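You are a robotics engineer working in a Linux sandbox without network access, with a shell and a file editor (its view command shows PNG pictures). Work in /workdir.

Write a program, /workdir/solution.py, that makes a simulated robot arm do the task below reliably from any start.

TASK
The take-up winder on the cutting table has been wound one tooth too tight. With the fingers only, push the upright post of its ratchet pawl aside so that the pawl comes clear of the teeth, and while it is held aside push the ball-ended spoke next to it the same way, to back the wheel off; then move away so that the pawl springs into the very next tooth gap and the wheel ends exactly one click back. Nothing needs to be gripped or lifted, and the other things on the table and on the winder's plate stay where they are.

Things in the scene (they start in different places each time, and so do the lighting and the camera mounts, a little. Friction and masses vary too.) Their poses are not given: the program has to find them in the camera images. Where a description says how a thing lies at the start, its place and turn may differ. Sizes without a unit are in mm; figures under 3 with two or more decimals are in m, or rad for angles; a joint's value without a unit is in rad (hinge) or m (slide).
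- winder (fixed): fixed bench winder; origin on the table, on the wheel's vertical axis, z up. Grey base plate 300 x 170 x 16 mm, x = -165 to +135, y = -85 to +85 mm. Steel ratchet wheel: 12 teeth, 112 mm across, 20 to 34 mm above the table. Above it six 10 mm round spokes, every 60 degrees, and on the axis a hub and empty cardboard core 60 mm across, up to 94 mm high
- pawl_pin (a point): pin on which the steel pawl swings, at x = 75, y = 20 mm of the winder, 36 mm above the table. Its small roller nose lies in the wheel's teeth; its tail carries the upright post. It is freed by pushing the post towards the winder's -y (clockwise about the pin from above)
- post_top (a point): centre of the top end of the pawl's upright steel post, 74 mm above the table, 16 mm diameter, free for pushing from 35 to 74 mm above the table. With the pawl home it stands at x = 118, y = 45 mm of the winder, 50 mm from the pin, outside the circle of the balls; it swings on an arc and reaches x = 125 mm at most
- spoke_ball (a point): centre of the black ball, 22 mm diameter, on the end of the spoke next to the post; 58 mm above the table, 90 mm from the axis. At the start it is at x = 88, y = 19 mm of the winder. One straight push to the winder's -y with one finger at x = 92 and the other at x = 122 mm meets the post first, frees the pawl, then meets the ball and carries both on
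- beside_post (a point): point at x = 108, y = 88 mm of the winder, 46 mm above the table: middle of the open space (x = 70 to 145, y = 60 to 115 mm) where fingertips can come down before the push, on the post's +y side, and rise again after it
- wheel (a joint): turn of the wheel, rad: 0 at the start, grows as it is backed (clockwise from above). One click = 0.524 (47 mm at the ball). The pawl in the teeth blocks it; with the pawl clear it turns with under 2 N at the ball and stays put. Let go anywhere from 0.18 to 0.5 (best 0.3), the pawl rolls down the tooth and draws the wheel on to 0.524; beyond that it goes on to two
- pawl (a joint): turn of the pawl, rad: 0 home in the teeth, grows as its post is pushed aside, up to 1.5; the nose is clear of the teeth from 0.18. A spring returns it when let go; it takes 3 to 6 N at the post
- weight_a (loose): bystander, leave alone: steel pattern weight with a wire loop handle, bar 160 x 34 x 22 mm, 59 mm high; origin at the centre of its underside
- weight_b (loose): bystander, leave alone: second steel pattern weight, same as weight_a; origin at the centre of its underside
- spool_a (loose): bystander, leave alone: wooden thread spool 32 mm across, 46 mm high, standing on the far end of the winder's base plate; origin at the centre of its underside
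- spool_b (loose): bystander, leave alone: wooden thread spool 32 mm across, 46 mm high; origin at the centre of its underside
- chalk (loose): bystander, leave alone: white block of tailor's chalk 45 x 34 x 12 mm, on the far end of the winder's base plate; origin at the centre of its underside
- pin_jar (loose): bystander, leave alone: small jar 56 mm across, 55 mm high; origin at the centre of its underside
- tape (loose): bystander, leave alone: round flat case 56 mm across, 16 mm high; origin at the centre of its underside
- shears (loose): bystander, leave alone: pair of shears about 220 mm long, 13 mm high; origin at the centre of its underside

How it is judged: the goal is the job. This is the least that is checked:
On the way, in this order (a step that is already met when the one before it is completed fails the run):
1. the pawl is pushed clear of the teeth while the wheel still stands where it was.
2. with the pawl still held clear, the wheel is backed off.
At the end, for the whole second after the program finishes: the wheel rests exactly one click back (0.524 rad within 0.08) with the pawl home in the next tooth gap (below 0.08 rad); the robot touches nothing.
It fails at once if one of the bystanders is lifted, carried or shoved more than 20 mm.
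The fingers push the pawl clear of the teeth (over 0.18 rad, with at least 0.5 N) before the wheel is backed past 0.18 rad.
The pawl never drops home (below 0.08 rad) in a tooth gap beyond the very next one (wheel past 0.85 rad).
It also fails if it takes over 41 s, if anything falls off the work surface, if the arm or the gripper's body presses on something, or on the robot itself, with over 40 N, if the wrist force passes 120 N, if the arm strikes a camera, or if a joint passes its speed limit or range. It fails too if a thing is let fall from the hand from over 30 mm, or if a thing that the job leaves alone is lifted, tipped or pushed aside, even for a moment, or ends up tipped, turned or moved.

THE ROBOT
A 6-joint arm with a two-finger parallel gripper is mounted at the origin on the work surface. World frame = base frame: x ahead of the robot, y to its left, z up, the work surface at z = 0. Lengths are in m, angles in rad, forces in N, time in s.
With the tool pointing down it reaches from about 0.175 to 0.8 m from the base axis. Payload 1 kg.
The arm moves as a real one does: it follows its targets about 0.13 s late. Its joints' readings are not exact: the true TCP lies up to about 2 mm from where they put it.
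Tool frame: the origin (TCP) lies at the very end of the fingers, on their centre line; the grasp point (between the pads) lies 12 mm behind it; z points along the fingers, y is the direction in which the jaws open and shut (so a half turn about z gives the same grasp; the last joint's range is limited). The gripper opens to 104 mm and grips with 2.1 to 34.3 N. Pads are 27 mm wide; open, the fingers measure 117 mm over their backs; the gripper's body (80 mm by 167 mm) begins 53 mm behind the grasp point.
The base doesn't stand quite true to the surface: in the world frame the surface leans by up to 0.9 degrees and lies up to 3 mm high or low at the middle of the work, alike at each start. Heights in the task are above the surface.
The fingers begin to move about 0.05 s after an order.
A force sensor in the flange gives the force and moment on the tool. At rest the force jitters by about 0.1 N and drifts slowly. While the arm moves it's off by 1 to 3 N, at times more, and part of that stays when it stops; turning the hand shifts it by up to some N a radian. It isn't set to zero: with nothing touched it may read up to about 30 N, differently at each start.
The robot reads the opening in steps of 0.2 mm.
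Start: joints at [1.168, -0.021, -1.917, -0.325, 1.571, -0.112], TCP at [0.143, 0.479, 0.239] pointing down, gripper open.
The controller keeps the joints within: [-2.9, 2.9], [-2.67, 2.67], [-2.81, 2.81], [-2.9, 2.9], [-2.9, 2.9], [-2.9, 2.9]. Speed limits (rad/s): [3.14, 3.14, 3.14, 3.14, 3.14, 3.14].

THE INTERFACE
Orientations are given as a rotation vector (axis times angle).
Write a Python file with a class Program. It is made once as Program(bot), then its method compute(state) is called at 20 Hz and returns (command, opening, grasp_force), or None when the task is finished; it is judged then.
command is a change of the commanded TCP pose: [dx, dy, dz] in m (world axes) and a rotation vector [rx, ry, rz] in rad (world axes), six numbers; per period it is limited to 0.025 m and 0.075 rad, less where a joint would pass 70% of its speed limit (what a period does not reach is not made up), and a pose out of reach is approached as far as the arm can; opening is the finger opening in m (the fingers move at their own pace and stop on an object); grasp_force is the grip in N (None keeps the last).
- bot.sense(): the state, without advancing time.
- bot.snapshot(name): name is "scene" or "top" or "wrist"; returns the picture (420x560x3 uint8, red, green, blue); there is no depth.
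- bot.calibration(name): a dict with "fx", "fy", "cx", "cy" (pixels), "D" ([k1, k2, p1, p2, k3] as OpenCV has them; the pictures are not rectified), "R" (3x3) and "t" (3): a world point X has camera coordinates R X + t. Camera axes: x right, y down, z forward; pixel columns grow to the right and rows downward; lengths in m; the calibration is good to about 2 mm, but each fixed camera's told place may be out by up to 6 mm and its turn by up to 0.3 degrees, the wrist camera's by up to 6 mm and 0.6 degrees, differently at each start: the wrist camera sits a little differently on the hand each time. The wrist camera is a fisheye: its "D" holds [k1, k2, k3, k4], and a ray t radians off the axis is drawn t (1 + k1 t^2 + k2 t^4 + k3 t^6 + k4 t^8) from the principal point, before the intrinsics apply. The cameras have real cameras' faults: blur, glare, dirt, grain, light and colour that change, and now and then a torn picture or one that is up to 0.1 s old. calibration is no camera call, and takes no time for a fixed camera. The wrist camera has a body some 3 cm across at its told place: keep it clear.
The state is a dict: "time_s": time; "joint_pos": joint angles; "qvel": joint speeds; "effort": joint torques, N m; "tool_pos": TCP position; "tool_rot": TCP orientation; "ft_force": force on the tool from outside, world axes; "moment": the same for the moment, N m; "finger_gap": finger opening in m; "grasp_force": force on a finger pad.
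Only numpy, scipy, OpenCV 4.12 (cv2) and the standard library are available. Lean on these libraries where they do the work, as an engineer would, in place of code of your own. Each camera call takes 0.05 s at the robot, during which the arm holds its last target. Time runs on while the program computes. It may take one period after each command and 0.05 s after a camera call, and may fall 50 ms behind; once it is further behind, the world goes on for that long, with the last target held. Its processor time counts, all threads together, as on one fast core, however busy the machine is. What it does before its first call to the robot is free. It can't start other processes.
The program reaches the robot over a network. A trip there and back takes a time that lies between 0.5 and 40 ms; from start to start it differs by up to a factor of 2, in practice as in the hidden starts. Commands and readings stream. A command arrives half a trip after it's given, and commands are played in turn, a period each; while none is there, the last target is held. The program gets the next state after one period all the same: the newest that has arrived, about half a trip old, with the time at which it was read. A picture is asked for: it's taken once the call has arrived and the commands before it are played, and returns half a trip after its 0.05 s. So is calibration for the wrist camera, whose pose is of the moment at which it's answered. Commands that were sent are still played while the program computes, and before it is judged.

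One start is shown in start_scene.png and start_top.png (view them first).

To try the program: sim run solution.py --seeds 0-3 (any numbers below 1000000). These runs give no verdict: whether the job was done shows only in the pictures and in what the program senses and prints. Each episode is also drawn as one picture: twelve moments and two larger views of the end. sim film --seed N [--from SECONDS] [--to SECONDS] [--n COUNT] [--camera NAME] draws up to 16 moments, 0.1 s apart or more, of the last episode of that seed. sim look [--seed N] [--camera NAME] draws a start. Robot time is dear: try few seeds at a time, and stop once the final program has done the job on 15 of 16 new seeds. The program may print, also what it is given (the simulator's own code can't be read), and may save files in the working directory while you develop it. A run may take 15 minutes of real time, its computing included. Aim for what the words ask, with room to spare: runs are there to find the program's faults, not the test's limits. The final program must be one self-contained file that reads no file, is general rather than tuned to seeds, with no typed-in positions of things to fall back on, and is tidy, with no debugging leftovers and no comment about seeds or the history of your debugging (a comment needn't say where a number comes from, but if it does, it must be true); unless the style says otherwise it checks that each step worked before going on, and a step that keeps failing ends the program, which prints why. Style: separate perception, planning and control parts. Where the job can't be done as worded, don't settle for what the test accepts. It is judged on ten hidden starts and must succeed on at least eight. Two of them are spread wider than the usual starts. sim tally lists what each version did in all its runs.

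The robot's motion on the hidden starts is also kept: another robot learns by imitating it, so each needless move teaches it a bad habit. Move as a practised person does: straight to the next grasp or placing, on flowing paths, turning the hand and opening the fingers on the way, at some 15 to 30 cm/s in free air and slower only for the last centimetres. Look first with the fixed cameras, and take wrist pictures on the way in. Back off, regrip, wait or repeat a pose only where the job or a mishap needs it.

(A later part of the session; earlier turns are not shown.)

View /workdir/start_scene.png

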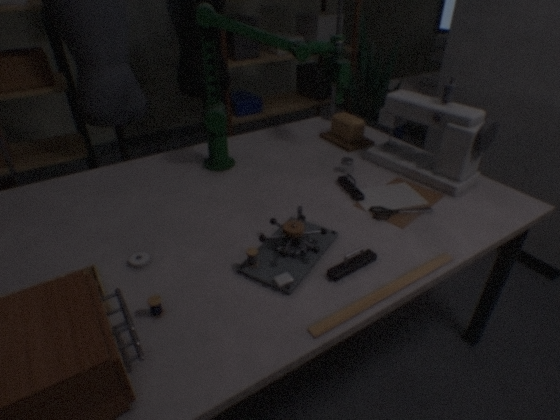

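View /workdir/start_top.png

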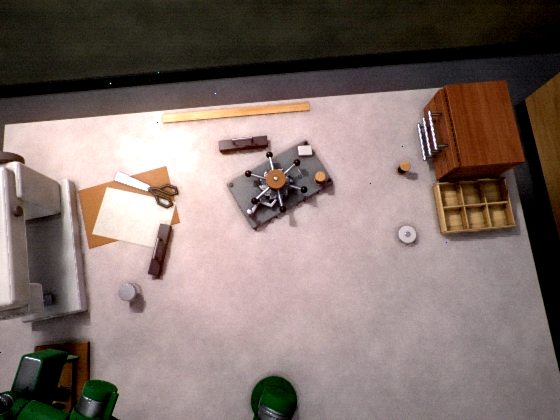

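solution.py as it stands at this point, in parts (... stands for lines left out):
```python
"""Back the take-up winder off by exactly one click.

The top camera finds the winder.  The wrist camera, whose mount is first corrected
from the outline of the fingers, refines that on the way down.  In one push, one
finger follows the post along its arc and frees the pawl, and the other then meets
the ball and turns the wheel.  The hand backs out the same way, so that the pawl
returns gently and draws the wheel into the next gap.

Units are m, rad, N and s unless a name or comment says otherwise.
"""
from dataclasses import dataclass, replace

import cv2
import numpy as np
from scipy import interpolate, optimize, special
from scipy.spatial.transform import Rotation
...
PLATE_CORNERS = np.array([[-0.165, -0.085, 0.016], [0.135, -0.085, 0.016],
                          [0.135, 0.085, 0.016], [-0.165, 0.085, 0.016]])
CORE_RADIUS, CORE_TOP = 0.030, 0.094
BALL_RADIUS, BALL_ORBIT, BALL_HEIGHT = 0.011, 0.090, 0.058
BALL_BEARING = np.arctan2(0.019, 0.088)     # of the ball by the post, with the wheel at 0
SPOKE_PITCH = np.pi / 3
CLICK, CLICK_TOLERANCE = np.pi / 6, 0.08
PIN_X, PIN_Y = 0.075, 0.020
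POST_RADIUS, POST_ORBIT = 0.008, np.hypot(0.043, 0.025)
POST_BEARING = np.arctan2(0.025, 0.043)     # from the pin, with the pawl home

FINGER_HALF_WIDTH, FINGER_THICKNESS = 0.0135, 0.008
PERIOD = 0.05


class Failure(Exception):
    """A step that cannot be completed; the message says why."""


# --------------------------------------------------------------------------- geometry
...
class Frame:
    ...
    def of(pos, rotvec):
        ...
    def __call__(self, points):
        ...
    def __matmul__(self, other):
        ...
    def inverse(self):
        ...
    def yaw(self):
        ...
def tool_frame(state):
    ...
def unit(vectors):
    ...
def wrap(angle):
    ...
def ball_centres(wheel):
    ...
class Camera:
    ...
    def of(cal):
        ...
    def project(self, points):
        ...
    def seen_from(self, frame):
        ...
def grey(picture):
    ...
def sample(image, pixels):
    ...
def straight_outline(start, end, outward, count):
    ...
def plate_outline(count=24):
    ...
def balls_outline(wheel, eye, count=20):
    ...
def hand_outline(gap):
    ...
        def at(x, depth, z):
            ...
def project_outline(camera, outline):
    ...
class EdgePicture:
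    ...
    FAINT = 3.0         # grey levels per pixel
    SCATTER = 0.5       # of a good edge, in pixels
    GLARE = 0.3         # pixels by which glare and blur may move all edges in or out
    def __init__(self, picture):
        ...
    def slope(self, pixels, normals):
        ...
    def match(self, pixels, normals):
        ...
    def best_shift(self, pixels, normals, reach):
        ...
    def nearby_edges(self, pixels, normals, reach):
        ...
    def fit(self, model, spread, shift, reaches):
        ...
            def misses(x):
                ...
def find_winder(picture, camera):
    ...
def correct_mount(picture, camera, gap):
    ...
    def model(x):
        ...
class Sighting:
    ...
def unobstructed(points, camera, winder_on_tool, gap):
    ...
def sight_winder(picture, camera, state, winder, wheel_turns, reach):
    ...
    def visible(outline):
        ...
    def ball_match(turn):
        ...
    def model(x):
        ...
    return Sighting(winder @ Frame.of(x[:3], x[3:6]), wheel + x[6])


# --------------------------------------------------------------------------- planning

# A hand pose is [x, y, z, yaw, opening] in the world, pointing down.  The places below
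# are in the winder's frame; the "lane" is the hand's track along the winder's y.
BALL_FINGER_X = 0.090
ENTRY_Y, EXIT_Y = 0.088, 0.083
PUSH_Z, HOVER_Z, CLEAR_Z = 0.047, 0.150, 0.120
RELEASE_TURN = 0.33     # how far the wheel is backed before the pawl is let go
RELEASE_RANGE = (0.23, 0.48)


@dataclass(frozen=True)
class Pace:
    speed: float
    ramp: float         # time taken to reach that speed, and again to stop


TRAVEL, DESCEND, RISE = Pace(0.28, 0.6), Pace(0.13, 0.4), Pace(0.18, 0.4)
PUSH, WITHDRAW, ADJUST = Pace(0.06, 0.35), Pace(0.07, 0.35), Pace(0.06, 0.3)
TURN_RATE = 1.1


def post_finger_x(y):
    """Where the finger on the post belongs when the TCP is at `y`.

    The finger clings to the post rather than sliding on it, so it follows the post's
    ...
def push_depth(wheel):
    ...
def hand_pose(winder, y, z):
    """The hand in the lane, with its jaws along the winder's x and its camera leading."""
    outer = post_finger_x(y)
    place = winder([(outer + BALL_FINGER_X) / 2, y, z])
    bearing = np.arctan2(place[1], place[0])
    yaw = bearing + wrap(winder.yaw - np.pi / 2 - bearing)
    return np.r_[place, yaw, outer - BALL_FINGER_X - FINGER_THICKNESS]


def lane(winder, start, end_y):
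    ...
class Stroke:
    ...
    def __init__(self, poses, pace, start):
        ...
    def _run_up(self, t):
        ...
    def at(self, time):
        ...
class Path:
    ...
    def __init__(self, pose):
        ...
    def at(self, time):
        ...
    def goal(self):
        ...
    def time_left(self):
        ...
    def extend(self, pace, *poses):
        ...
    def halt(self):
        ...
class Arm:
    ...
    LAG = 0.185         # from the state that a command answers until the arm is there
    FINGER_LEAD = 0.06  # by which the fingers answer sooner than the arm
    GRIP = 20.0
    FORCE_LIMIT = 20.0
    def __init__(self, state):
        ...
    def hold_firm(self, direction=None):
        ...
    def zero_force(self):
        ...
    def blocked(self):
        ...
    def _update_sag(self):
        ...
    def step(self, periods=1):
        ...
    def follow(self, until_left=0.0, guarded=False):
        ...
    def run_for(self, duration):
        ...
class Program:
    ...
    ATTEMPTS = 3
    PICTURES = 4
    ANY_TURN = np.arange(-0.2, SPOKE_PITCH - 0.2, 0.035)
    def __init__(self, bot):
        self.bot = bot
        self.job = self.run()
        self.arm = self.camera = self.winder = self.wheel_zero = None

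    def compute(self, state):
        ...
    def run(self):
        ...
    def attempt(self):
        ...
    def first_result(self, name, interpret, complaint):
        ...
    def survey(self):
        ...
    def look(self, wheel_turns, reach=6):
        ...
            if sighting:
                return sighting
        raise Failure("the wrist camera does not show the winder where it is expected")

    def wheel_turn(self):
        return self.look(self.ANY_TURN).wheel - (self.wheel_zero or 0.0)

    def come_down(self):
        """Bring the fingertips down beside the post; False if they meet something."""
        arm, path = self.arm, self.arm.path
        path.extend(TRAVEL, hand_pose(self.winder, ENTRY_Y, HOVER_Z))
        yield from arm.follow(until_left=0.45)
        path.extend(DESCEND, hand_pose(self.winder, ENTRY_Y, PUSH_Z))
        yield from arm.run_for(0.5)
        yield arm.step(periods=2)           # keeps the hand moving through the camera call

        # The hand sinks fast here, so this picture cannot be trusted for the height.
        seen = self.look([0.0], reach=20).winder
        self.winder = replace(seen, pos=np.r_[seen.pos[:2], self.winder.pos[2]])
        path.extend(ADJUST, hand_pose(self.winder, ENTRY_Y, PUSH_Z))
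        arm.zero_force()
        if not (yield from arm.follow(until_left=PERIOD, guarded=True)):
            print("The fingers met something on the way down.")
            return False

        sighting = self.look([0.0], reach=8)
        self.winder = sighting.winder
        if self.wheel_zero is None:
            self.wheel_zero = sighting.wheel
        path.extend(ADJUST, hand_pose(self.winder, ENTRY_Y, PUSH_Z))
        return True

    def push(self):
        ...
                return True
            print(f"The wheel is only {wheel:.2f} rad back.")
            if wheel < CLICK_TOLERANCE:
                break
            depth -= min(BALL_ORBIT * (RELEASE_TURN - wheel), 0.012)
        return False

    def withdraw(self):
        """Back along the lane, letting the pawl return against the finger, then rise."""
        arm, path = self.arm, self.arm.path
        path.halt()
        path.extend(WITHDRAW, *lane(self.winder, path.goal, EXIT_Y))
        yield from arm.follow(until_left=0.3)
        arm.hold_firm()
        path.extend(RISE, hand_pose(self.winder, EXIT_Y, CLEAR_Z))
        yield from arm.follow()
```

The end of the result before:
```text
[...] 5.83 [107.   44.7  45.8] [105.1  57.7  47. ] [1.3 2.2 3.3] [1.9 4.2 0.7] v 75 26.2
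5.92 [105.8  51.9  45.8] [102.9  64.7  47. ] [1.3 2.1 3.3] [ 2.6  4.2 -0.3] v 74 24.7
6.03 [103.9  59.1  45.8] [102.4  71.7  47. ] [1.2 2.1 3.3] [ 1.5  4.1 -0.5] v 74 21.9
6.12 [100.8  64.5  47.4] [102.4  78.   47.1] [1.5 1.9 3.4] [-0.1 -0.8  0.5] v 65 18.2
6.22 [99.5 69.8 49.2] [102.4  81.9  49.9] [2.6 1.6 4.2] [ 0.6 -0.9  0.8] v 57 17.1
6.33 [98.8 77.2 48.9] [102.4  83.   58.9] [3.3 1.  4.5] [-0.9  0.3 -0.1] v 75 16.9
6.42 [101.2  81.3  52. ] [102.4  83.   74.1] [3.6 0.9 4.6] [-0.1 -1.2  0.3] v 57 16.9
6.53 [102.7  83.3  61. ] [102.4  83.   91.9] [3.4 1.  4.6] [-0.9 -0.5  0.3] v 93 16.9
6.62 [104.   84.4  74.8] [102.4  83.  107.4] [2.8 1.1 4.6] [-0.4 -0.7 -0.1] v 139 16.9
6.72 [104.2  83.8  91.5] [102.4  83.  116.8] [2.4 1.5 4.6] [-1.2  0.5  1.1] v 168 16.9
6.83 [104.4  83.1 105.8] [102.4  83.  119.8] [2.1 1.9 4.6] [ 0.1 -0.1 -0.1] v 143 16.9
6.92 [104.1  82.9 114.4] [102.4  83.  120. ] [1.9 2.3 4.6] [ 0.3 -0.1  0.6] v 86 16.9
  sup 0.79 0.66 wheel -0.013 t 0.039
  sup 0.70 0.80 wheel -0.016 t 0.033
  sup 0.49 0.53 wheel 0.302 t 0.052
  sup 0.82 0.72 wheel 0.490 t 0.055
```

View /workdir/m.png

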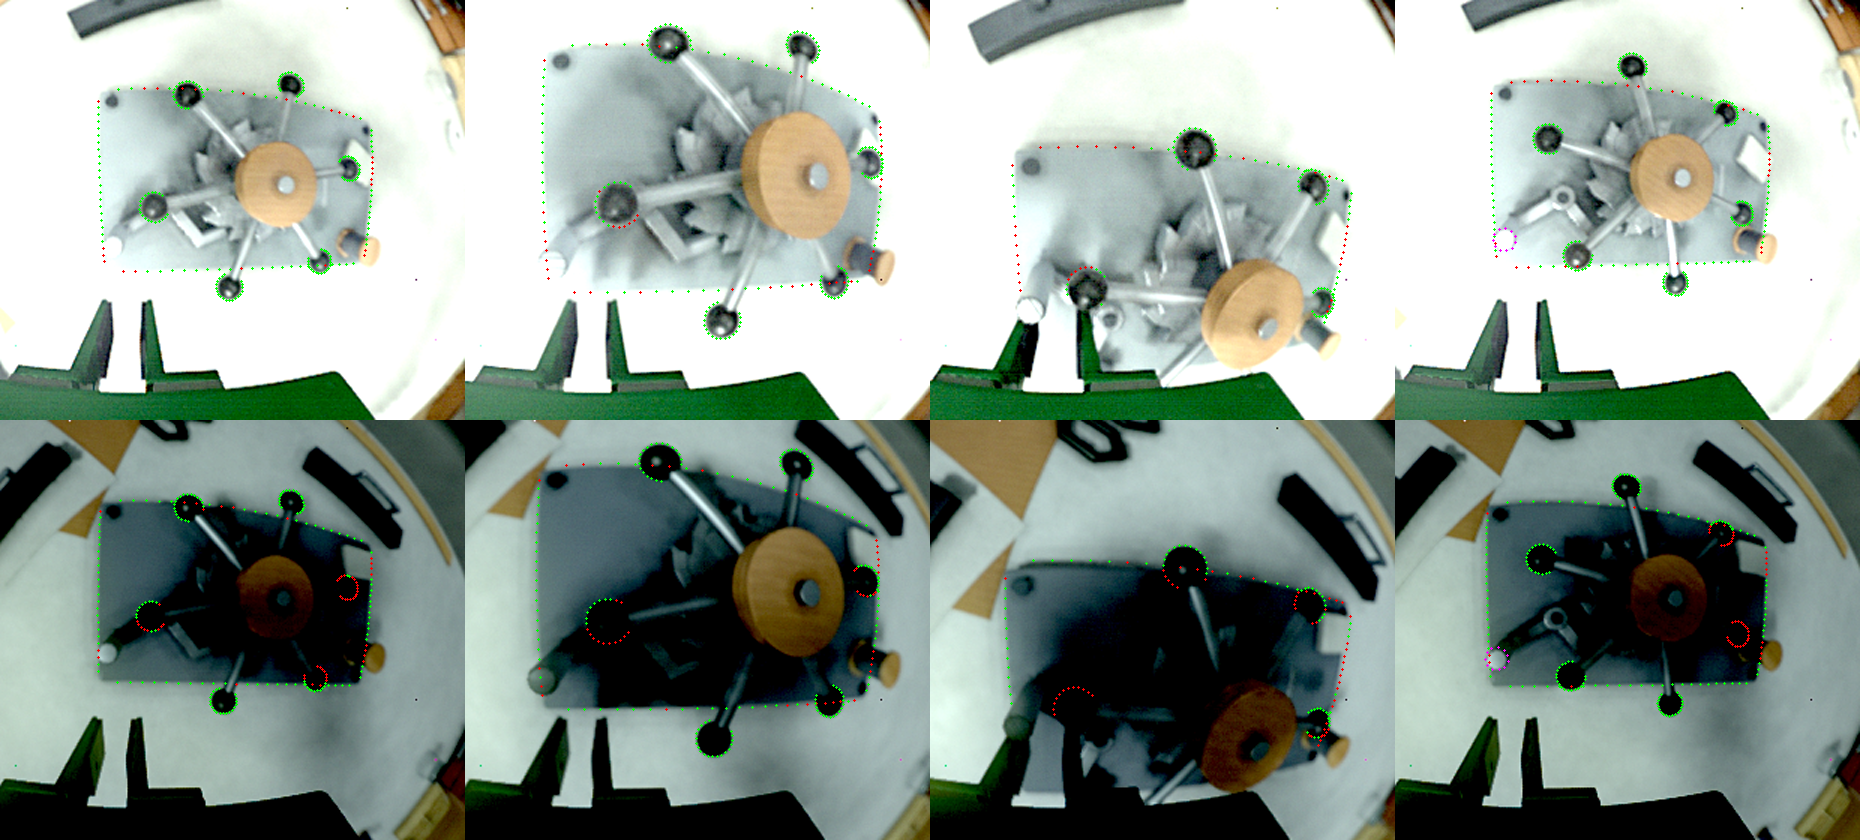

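```bash
cd /workdir; python3 - <<'E'
s=open('solution.py').read()
def rep(a,b):
    global s
    assert s.count(a)==1,a
    s=s.replace(a,b)
rep('''from the outline of the fingers, refines that on the way down.  In one push, one
finger follows the post along its arc and frees the pawl, and the other then meets
the ball and turns the wheel.  The hand backs out the same way, so that the pawl
returns gently and draws the wheel into the next gap.
''','''from the outline of the fingers, refines that on the way down.  In one straight push,
one finger frees the pawl, the jaws parting as the post swings out on its arc, and
the other then meets the ball and turns the wheel.  The hand backs out the same way,
so that the pawl returns gently and draws the wheel into the next gap.
''')
rep("BALL_FINGER_X = 0.090\n","LANE_X = 0.106          # midway between the tracks of the post and the ball\n")
rep('''    outer = post_finger_x(y)
    place = winder([(outer + BALL_FINGER_X) / 2, y, z])
''','''    place = winder([LANE_X, y, z])
''')
rep("outer - BALL_FINGER_X - FINGER_THICKNESS]","2 * (post_finger_x(y) - LANE_X) - FINGER_THICKNESS]")
rep("Pace(0.06, 0.3)\n","Pace(0.06, 0.22)\n")
a=s.index("    def come_down"); b=s.index("    def withdraw")
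s=s[:a]+'''    def refine_winder(self, reach):
        """Update the winder's frame from a wrist picture taken on the way down."""
        sighting = self.look([0.0], reach)
        # A stale picture from a sinking hand puts the winder too low, hence the median.
        self.heights.append(sighting.winder.pos[2])
        height = np.clip(np.median(self.heights), -TABLE_TOLERANCE, TABLE_TOLERANCE)
        self.winder = replace(sighting.winder, pos=np.r_[sighting.winder.pos[:2], height])
        if self.wheel_zero is None:
            self.wheel_zero = sighting.wheel

    def come_down(self):
        """Bring the fingertips down beside the post; False if they meet something."""
        arm, path = self.arm, self.arm.path
        path.extend(TRAVEL, hand_pose(self.winder, ENTRY_Y, HOVER_Z))
        yield from arm.follow(until_left=0.45)
        path.extend(DESCEND, hand_pose(self.winder, ENTRY_Y, PUSH_Z))
        yield from arm.run_for(0.5)
        yield arm.step(periods=2)           # keeps the hand moving through the camera call
        self.refine_winder(reach=20)
        path.extend(ADJUST, hand_pose(self.winder, ENTRY_Y, PUSH_Z))
        arm.zero_force()
        if (yield from arm.follow(until_left=0.15, guarded=True)):
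            return True
        print("The fingers met something on the way down.")
        return False

    def push(self):
        """Push post and ball along the lane; True if the wheel is far enough back."""
        arm, path = self.arm, self.arm.path
        depth = push_depth(RELEASE_TURN)
        path.extend(PUSH, *lane(self.winder, path.goal, depth))
        yield from arm.run_for(0.15)
        self.refine_winder(reach=10)        # the hand is all but still as it rounds the corner
        path.extend(ADJUST, hand_pose(self.winder, depth, PUSH_Z))
        yield from arm.run_for(0.2)
        arm.hold_firm(self.winder.rot[:, 1])
        for last_try in (False, True):
            if not (yield from arm.follow(guarded=True)):
                print("The push was blocked.")
                return False
            wheel = self.wheel_turn()
            if wheel > RELEASE_RANGE[1]:
                raise Failure(f"the wheel ran on to {wheel:.2f} rad")
            if wheel > RELEASE_RANGE[0]:
                return True
            print(f"The wheel is only {wheel:.2f} rad back.")
            if last_try or wheel < CLICK_TOLERANCE:
                return False
            depth -= min(BALL_ORBIT * (RELEASE_TURN - wheel), 0.012)
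            path.extend(PUSH, *lane(self.winder, path.goal, depth))

'''+s[b:]
rep("self.wheel_zero = None\n","self.wheel_zero = None\n        self.heights = [0.0]        # of the table under the winder: nominal, then as seen\n")
rep("FINGER_THICKNESS = 0.0135, 0.008\n","FINGER_THICKNESS = 0.0135, 0.008\nTABLE_TOLERANCE = 0.006                     # how far its height may be from z = 0\n")
open('solution.py','w').write(s)
E
cat solution.py dev/tail.py > dev/logged.py; sim run dev/logged.py --seeds 2-5; OPENBLAS_NUM_THREADS=1 python3 dev/show.py 4 3
```

View /workdir/m.png

```text
seed 2: ran (8.74 s, 0.23 s of it while the program computed)
  peaks (forces smoothed over 0.04 s; joint_speed as a share of its limit): {'wrist_N': 6.34, 'joint_speed': 0.22}
  printed:
    look t=3.22 tcp [107.4  81.7 121.4] moved [-2.8  4.8  2.6] dyaw -1.5 wheel -0.012
    look t=3.88 tcp [106.9  88.6  51.5] moved [ 0.2  0.  -0.8] dyaw -0.0 wheel -0.012
    look t=5.40 tcp [109.4  14.1  48.1] moved [-0.1  1.1 -1.7] dyaw 0.4 wheel 0.322
    look t=7.37 tcp [107.1  83.5 118.2] moved [-0.1 -0.1 -0.8] dyaw 0.0 wheel 0.493
    Done: the wheel is one click back.
    /workdir/data/r_1799219744398184841.pkl
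seed 3: ran (9.22 s, 0.14 s of it while the program computed)
  peaks (forces smoothed over 0.04 s; joint_speed as a share of its limit): {'wrist_N': 8.24, 'joint_speed': 0.24}
  printed:
    look t=3.69 tcp [ 99.7  85.9 121.1] moved [6.5 1.9 2. ] dyaw -0.0 wheel -0.008
    look t=4.36 tcp [107.9  87.5  51.6] moved [-0.7  0.2 -1.2] dyaw 0.2 wheel -0.005
    look t=5.88 tcp [107.3  15.3  48.6] moved [ 0.3 -0.4 -3.3] dyaw -0.3 wheel 0.313
    look t=7.85 tcp [105.   83.4 119.2] moved [ 0.2 -0.7 -2.6] dyaw -0.3 wheel 0.494
    Done: the wheel is one click back.
    /workdir/data/r_1799219739823196935.pkl
seed 4: ran (9.26 s, 0.24 s of it while the program computed)
  peaks (forces smoothed over 0.04 s; joint_speed as a share of its limit): {'wrist_N': 5.78, 'joint_speed': 0.2}
  printed:
    look t=3.73 tcp [105.8  86.3 116.4] moved [ 2.5 -1.5  8.6] dyaw 0.0 wheel -0.017
    look t=4.40 tcp [108.8  88.1  53.1] moved [-2.2  0.6 -5.1] dyaw -0.2 wheel -0.014
    look t=5.92 tcp [108.4  14.7  47.9] moved [-0.4  0.9 -2.6] dyaw 0.5 wheel 0.318
    look t=7.88 tcp [107.   83.5 118.9] moved [ 0.1 -0.2 -1.1] dyaw 0.0 wheel 0.492
    Done: the wheel is one click back.
    /workdir/data/r_1799219738497132512.pkl
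seed 5: ran (8.59 s, 0.17 s of it while the program computed)
  peaks (forces smoothed over 0.04 s; joint_speed as a share of its limit): {'wrist_N': 6.2, 'joint_speed': 0.19}
  printed:
    look t=3.03 tcp [103.6  88.4 122.1] moved [ 2.1 -2.7  2.6] dyaw -1.5 wheel -0.017
    look t=3.71 tcp [106.1  88.4  50.3] moved [ 0.4  0.4 -0.5] dyaw 0.1 wheel -0.013
    look t=5.23 tcp [108.6  14.7  47.6] moved [-0.3  0.4 -1. ] dyaw -0.0 wheel 0.318
    look t=7.21 tcp [107.3  83.9 119.2] moved [-0.1 -0.7 -1.7] dyaw -0.1 wheel 0.490
    Done: the wheel is one click back.
    /workdir/data/r_1799219736314153825.pkl
seed 2 drawn, picture: /workdir/pics/film_12_2.png
seed 3 drawn, picture: /workdir/pics/film_12_3.png
seed 4 drawn, picture: /workdir/pics/film_12_4.png
seed 5 drawn, picture: /workdir/pics/film_12_5.png
4 run
data/r_1799219736314153825.pkl
2.68 [109.4 112.7 152.2] [102.9  92.4 140.8] [0.5 0.8 3.6] [ 0.3 -0.   1.4] v 0 14.2
2.83 [103.3  94.9 144.1] [102.1  90.2 123.1] [0.4 0.8 3.6] [-0.5 -0.3  0.6] v 137 10.8
2.98 [103.1  88.5 129.8] [102.   90.2  97.1] [1.  0.8 3.6] [-0.7 -0.9  1.4] v 104 9.7
3.21 [103.3  88.9 100.4] [102.8  89.6  77.9] [1.8 1.1 3.6] [-0.7 -0.2  1.2] v 131 9.7
3.36 [104.5  89.3  84.4] [105.   88.   60.1] [2.4 1.8 3.7] [0.3 0.2 0.7] v 107 9.7
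3.51 [105.6  88.7  66.3] [105.7  87.6  49.4] [2.5 2.4 3.7] [-0.3  0.7  0.1] v 121 9.7
3.66 [106.2  88.6  52.7] [105.7  86.3  47.6] [2.2 2.7 3.8] [-0.2  0.7 -0.6] v 91 9.7
3.88 [104.8  87.3  46.6] [105.7  80.1  47.4] [1.5 2.7 3.6] [-0.5  0.5  0.3] v 28 9.7
4.03 [105.   81.7  46.9] [106.   71.4  47.1] [1.2 2.7 3.5] [-0.5 -0.2  0.6] v 37 9.7
4.18 [105.3  73.   47.2] [106.1  62.5  47. ] [1.4 2.6 3.5] [-0.2  0.2  0.3] v 59 9.5
4.33 [105.7  64.8  46.9] [106.   53.5  47. ] [1.5 2.6 3.5] [-1.1  4.4  3.9] v 55 12.2
4.48 [106.5  56.5  46.9] [106.   44.5  47. ] [1.1 2.7 3.5] [-0.2  5.2  2.8] v 56 20.7
4.63 [106.9  47.3  46.8] [106.   35.5  47. ] [0.9 2.8 3.5] [0.9 4.7 2.3] v 61 27.0
4.78 [107.1  38.2  46.6] [106.   26.5  47. ] [0.7 2.9 3.5] [0.6 6.3 2.4] v 60 29.8
4.93 [107.4  29.2  46.5] [106.   18.1  47. ] [0.4 3.  3.5] [1.9 6.5 2. ] v 60 29.4
5.08 [107.9  20.5  46.5] [106.   14.2  47. ] [0.2 3.1 3.5] [3.5 5.9 1.7] v 58 25.7
5.23 [108.3  15.1  46.5] [106.  14.  47.] [-0.   3.1  3.5] [2.9 5.1 1.6] v 36 21.1
5.46 [108.2  13.4  46.5] [106.   17.2  47. ] [0.3 3.  3.5] [2.7 5.2 1.6] v 8 20.0
5.61 [107.8  14.1  46.4] [106.   26.2  47. ] [0.8 2.8 3.5] [1.9 4.7 2. ] v 6 21.5
5.76 [107.5  21.   46.5] [106.   36.7  47. ] [1.6 2.6 3.5] [2.7 4.2 2.2] v 46 26.6
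5.91 [107.3  31.6  46.5] [106.   47.2  47. ] [2.2 2.3 3.5] [2.4 4.7 3.1] v 70 29.8
6.06 [106.9  42.8  46.5] [106.   57.7  47. ] [2.6 2.2 3.5] [2.2 4.1 2.4] v 75 28.7
6.21 [105.9  54.1  46.4] [106.   68.2  47. ] [2.9 2.1 3.5] [1.6 4.8 2.2] v 76 23.2
6.36 [102.9  63.5  46.7] [106.   78.1  47.1] [3.2 1.3 3.4] [-0.9 -0.6 -0.2] v 66 12.9
6.51 [101.4  72.8  47. ] [106.   82.7  53.5] [ 3.6 -1.   3.4] [-0.6 -0.9 -0.5] v 62 9.9
6.66 [106.5  82.4  51.3] [106.   83.   74.1] [ 3.7 -1.1  3.5] [ 0.  -1.1  0.3] v 78 9.7
6.81 [107.8  86.4  66.4] [106.   83.  100.2] [2.8 0.3 3.5] [-0.3  0.9 -0.4] v 104 9.7
6.96 [108.4  86.   90.9] [106.   83.  116.8] [1.9 1.6 3.5] [-0.1  0.1 -0.7] v 164 9.7
7.11 [107.9  84.5 111. ] [106.  83. 120.] [1.6 2.5 3.5] [-0.5  0.9  0.1] v 135 9.7
  sup 0.82 0.81 wheel -0.017 t 0.071
  sup 0.80 0.75 wheel -0.013 t 0.034
  sup 0.64 0.53 wheel 0.318 t 0.071
  sup 0.83 0.70 wheel 0.490 t 0.069
data/r_1799219738497132512.pkl
3.38 [111.  113.6 152.4] [106.9  91.8 141.4] [0.7 0.6 3.6] [-0.4 -2.1  0.2] v 0 13.3
3.53 [105.9  94.9 144. ] [105.9  88.7 123.6] [0.6 0.6 3.6] [ 0.5 -0.2  0.4] v 141 10.6
3.68 [105.9  88.2 128.7] [105.8  88.8  97.6] [0.6 0.4 3.6] [-0.1 -0.2 -0. ] v 111 9.7
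3.90 [107.1  87.7 100.4] [106.2  88.6  78.9] [1.4 0.6 3.6] [-0.2  0.4 -0.9] v 131 9.7
4.05 [108.5  88.3  84.2] [107.6  87.7  62.6] [2.2 1.2 3.6] [-0.1  0.  -1. ] v 109 9.7
4.20 [109.1  88.5  67. ] [108.   87.5  52.3] [2.4 2.1 3.6] [-0.2 -0.7 -0.3] v 115 9.7
4.35 [109.2  88.4  54.8] [108.   86.3  50.5] [2.2 2.6 3.7] [-0.1 -0.1 -0.7] v 81 9.7
4.57 [107.3  87.1  49.4] [107.5  80.   49.6] [1.7 2.8 3.4] [ 0.5  0.3 -0.4] v 27 9.7
4.72 [107.1  81.1  49.6] [106.2  71.4  46.7] [1.7 2.7 3.3] [ 0.1 -0.1 -0.4] v 40 9.7
4.87 [105.9  72.7  47.6] [105.9  62.5  46. ] [2.  2.6 3.3] [ 1.2 -0.2  0.6] v 58 9.5
5.02 [105.6  64.7  46.2] [105.9  53.5  46.2] [2.  2.5 3.3] [-0.4  4.1  2.4] v 54 12.5
5.17 [106.4  56.3  46.2] [105.9  44.5  46.4] [1.8 2.7 3.3] [0.4 4.2 1.7] v 56 21.1
5.32 [106.3  47.4  45.6] [105.9  35.5  46.6] [1.5 2.8 3.3] [0.8 4.2 0.9] v 59 27.2
5.47 [106.7  38.3  45.6] [106.   26.5  46.7] [1.3 2.9 3.3] [0.8 5.3 0.6] v 60 29.8
5.62 [107.1  29.4  45.5] [106.   18.1  46.9] [1.  3.1 3.3] [2.  5.4 0.7] v 60 29.3
5.77 [107.6  20.9  45.5] [106.   14.2  47. ] [0.7 3.3 3.3] [2.1 5.1 0.5] v 57 25.3
5.92 [108.1  15.7  45.4] [106.  14.  47.] [0.3 3.5 3.3] [ 2.3  5.  -0.2] v 35 21.1
6.13 [108.   13.9  45.4] [106.   17.2  47. ] [0.4 3.5 3.3] [2.6 5.3 0.1] v 8 20.0
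6.28 [107.5  14.7  45.4] [106.   26.2  47. ] [0.7 3.3 3.3] [1.1 5.2 1.6] v 6 21.7
6.43 [107.1  21.8  45.4] [106.   36.7  47. ] [1.3 3.  3.3] [ 2.5  4.  -0.1] v 47 26.8
6.58 [106.9  32.4  45.5] [106.   47.2  47. ] [1.8 2.7 3.3] [2.8 4.2 0.5] v 70 29.8
6.73 [106.5  43.4  45.6] [106.   57.7  47. ] [2.1 2.5 3.3] [3.4 4.6 0.6] v 74 28.5
6.88 [105.8  54.4  45.7] [106.   68.2  47. ] [2.4 2.3 3.3] [2.6 4.1 0.5] v 74 22.8
7.03 [103.   63.6  46.4] [106.   78.1  47.1] [2.5 1.6 3.1] [-0.4 -0.5 -0.4] v 64 12.3
7.18 [100.4  72.1  47.8] [106.   82.7  53.5] [ 2.7 -1.1  3.5] [ 0.  -1.  -0.2] v 60 9.9
7.33 [105.7  81.7  51.9] [106.   83.   74.1] [ 2.8 -1.6  3.7] [ 0.6 -0.8 -0.2] v 78 9.7
7.48 [109.   86.1  67.7] [106.   83.  100.2] [2.6 0.2 3.7] [-0.5  0.2 -0.1] v 111 9.7
7.63 [109.3  85.9  92.3] [106.   83.  116.8] [2.1 1.8 3.7] [0.6 0.5 0. ] v 164 9.7
7.78 [108.3  84.3 111.9] [106.  83. 120.] [2.1 2.9 3.7] [-0.1 -0.6  0.4] v 132 9.7
  sup 0.73 0.47 wheel -0.017 t 0.043
  sup 0.55 0.98 wheel -0.014 t 0.050
  sup 0.41 0.86 wheel 0.318 t 0.056
  sup 0.43 0.96 wheel 0.492 t 0.054
data/r_1799219739823196935.pkl
3.34 [123.5  99.5 149.8] [103.8  88.2 139.5] [0.9 0.6 3.3] [ 0.   0.2 -0.5] v 0 12.9
3.49 [106.2  91.1 142.1] [101.2  86.8 121.8] [0.5 0.6 3.2] [ 0.3 -0.1  0.8] v 138 10.5
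3.64 [101.2  86.2 127.7] [100.9  86.5  95.8] [0.5 0.6 3.2] [ 0.3 -0.5  0.9] v 107 9.7
3.86 [101.3  84.7  99.4] [102.1  86.6  76.9] [1.4 0.7 3.2] [ 1.5  0.3 -0.2] v 131 9.7
4.01 [102.   84.9  83. ] [105.9  87.6  59.8] [2.1 1.  3.2] [ 0.2 -0.5  0.8] v 110 9.7
4.16 [104.4  86.8  65.5] [106.9  87.8  49.3] [2.4 0.8 3.3] [ 0.7 -0.9 -0.1] v 118 9.7
4.31 [107.1  87.6  52.8] [106.9  86.5  47.5] [2.4 0.7 3.4] [ 0.4 -0.3  0.1] v 87 9.7
4.53 [108.9  87.   47.2] [106.7  80.3  47.4] [2.  1.6 3.5] [1.  0.6 0.2] v 26 9.7
4.68 [107.6  82.1  47. ] [106.3  71.5  47.4] [1.7 1.8 3.4] [ 0.9 -0.   0.2] v 34 9.7
4.83 [106.4  73.4  47.3] [106.2  62.5  47.3] [1.8 1.8 3.4] [ 1.7  0.2 -0.5] v 59 9.5
4.98 [105.5  65.3  47.1] [106.1  53.5  47.2] [1.7 1.8 3.4] [3.3 9.7 6.1] v 54 12.5
5.13 [106.8  56.1  47. ] [106.1  44.5  47.2] [1.5 1.8 3.4] [3.2 5.4 4.4] v 61 21.1
5.28 [107.   47.   46.7] [106.1  35.5  47.1] [1.4 1.8 3.4] [2.4 5.  3.1] v 61 27.2
5.43 [106.1  39.1  45.7] [106.   26.5  47.1] [1.  1.7 3.4] [2.3 6.  2.7] v 53 29.8
5.58 [106.6  29.6  45.6] [106.   18.1  47. ] [0.7 1.7 3.4] [3.3 4.6 1.4] v 64 29.3
5.73 [107.1  20.4  45.6] [106.   14.2  47. ] [0.5 1.7 3.4] [3.4 5.3 3.3] v 61 25.3
5.88 [107.5  14.9  45.6] [106.  14.  47.] [0.4 1.7 3.4] [4.3 5.2 2.2] v 37 21.1
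6.10 [107.4  13.5  45.6] [106.   17.2  47. ] [0.6 1.7 3.4] [3.4 5.2 2.2] v 7 20.0
6.25 [107.1  14.8  45.6] [106.   26.2  47. ] [1.  1.8 3.4] [2.8 4.9 3.2] v 9 21.7
6.40 [106.9  22.6  45.6] [106.   36.7  47. ] [1.4 1.8 3.4] [3.1 3.5 1.3] v 52 26.8
6.55 [106.3  33.7  45.5] [106.   47.2  47. ] [1.6 1.8 3.4] [2.9 4.1 0.4] v 74 29.8
6.70 [105.4  45.   45.5] [106.   57.7  47. ] [1.6 1.8 3.4] [ 2.6  4.  -0.7] v 76 28.5
6.85 [104.2  56.2  45.4] [106.   68.2  47. ] [1.4 1.8 3.4] [ 2.4  4.3 -2.5] v 75 22.8
7.00 [104.2  62.9  49. ] [106.   78.1  47.1] [1.6 1.5 3.8] [ 0.4 -1.   0.7] v 51 12.3
7.15 [107.3  72.3  48.8] [106.   82.7  53.5] [2.6 2.  4.7] [ 1.1 -1.2 -1. ] v 66 9.9
7.30 [106.5  80.7  51.6] [106.   83.   74.1] [3.2 2.3 4.9] [ 0.8 -0.1 -0.9] v 59 9.7
7.45 [105.4  84.6  66.7] [106.   83.  100.2] [2.8 2.1 4.9] [ 1.3  0.1 -0.4] v 104 9.7
7.60 [103.8  85.   91.3] [106.   83.  116.8] [2.1 1.2 4.9] [0.6 0.3 0.4] v 164 9.7
7.75 [104.5  83.8 110.7] [106.  83. 120.] [1.8 0.6 4.9] [0.9 0.2 0.1] v 130 9.7
  sup 0.56 0.88 wheel -0.008 t 0.046
  sup 0.65 0.92 wheel -0.005 t 0.037
  sup 0.67 0.84 wheel 0.313 t 0.040
  sup 0.64 0.90 wheel 0.494 t 0.041
data/r_1799219744398184841.pkl
2.87 [115.1 111.8 153.2] [108.3  87.4 141.4] [0.8 0.6 3.2] [-0.2  0.1 -0.1] v 0 14.6
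3.02 [108.2  91.1 144.3] [107.   83.3 123.3] [0.7 0.6 3.1] [-0.4 -1.  -0.2] v 157 11.2
3.17 [106.9  82.5 129.5] [107.1  83.3  97.3] [0.8 0.4 3.1] [ 0.2 -1.   0.2] v 114 9.9
3.38 [106.8  81.6 101.1] [106.8  84.3  78.2] [ 1.4 -0.2  3.1] [-0.4 -0.5  0.2] v 131 9.7
3.53 [107.2  82.6  84.6] [106.   87.2  60.5] [ 2.  -0.4  3.2] [ 0.8 -1.4  0. ] v 110 9.7
3.68 [106.9  86.1  66.7] [105.8  88.   49.7] [ 2.3 -0.3  3.2] [-1.4 -0.8  0.3] v 122 9.7
3.83 [107.   88.5  53.8] [105.8  86.7  47.9] [2.4 0.2 3.3] [-0.2  0.1 -0. ] v 87 9.7
4.05 [107.1  88.5  48.1] [105.8  80.4  47.8] [2.  1.1 3.7] [ 0.  -1.  -0.2] v 26 9.7
4.20 [106.6  83.2  47.3] [105.9  71.5  47.3] [1.5 1.6 3.6] [-0.2  0.3 -0. ] v 36 9.7
4.35 [106.5  73.7  47.2] [106.   62.5  47.1] [1.5 1.7 3.6] [-0.1 -0.  -0.7] v 64 9.5
4.50 [106.8  65.   46.9] [106.   53.5  47.1] [1.4 1.7 3.6] [-0.7  4.8  3.5] v 58 12.5
4.65 [107.6  56.5  46.8] [106.   44.5  47.1] [1.1 1.9 3.6] [-0.4  3.8  2.8] v 57 21.1
4.80 [107.9  47.3  46.6] [106.   35.5  47. ] [0.8 2.1 3.6] [1.7 4.5 1.5] v 61 27.2
4.95 [108.2  38.2  46.5] [106.   26.5  47. ] [0.6 2.2 3.6] [1.7 5.2 1.4] v 61 29.8
5.10 [108.6  29.1  46.5] [106.   18.1  47. ] [0.4 2.3 3.6] [2.2 4.3 0.8] v 61 29.3
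5.25 [109.   20.5  46.4] [106.   14.2  47. ] [0.2 2.5 3.6] [3.5 4.7 1.1] v 57 25.3
5.40 [109.4  15.3  46.4] [106.  14.  47.] [-0.   2.6  3.6] [4.  4.7 0.6] v 35 21.1
5.62 [109.3  13.6  46.4] [106.   17.2  47. ] [0.1 2.6 3.6] [3.1 4.5 0.9] v 7 20.0
5.77 [108.8  14.4  46.4] [106.   26.2  47. ] [0.5 2.3 3.6] [2.3 3.4 2. ] v 6 21.7
5.92 [108.5  21.7  46.4] [106.   36.7  47. ] [1.1 1.9 3.6] [2.5 3.4 1.6] v 48 26.8
6.07 [108.3  32.2  46.4] [106.   47.2  47. ] [1.6 1.6 3.6] [2.4 4.  2.1] v 70 29.8
6.22 [108.1  43.2  46.4] [106.   57.7  47. ] [1.9 1.3 3.6] [2.3 3.4 1.7] v 74 28.5
6.37 [107.3  54.3  46.2] [106.   68.2  47. ] [2.2 1.2 3.6] [3.2 4.4 1.2] v 74 22.8
6.52 [104.5  63.7  46.6] [106.   78.1  47.1] [2.4 0.7 3.5] [-1.1 -1.4 -0.5] v 65 12.3
6.67 [103.8  73.3  47. ] [106.   82.7  53.5] [ 2.7 -1.   3.5] [-0.6 -0.2 -1.2] v 65 9.9
6.82 [108.1  83.1  51.8] [106.   83.   74.1] [ 2.9 -0.6  3.6] [ 2.6 -0.3 -0.3] v 78 9.7
6.97 [107.5  86.1  67.5] [106.   83.  100.2] [2.3 0.4 3.6] [-0.2 -0.5 -1. ] v 106 9.7
7.12 [107.6  85.3  92.1] [106.   83.  116.8] [1.8 1.5 3.6] [ 0.9 -1.2 -0. ] v 164 9.7
7.27 [107.5  84.2 111.5] [106.  83. 120.] [1.8 2.3 3.6] [-0.6 -0.7  0.7] v 130 9.7
  sup 0.81 0.96 wheel -0.012 t 0.030
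  sup 0.81 0.94 wheel -0.012 t 0.026
  sup 0.49 0.83 wheel 0.322 t 0.044
  sup 0.84 0.96 wheel 0.493 t 0.045
```

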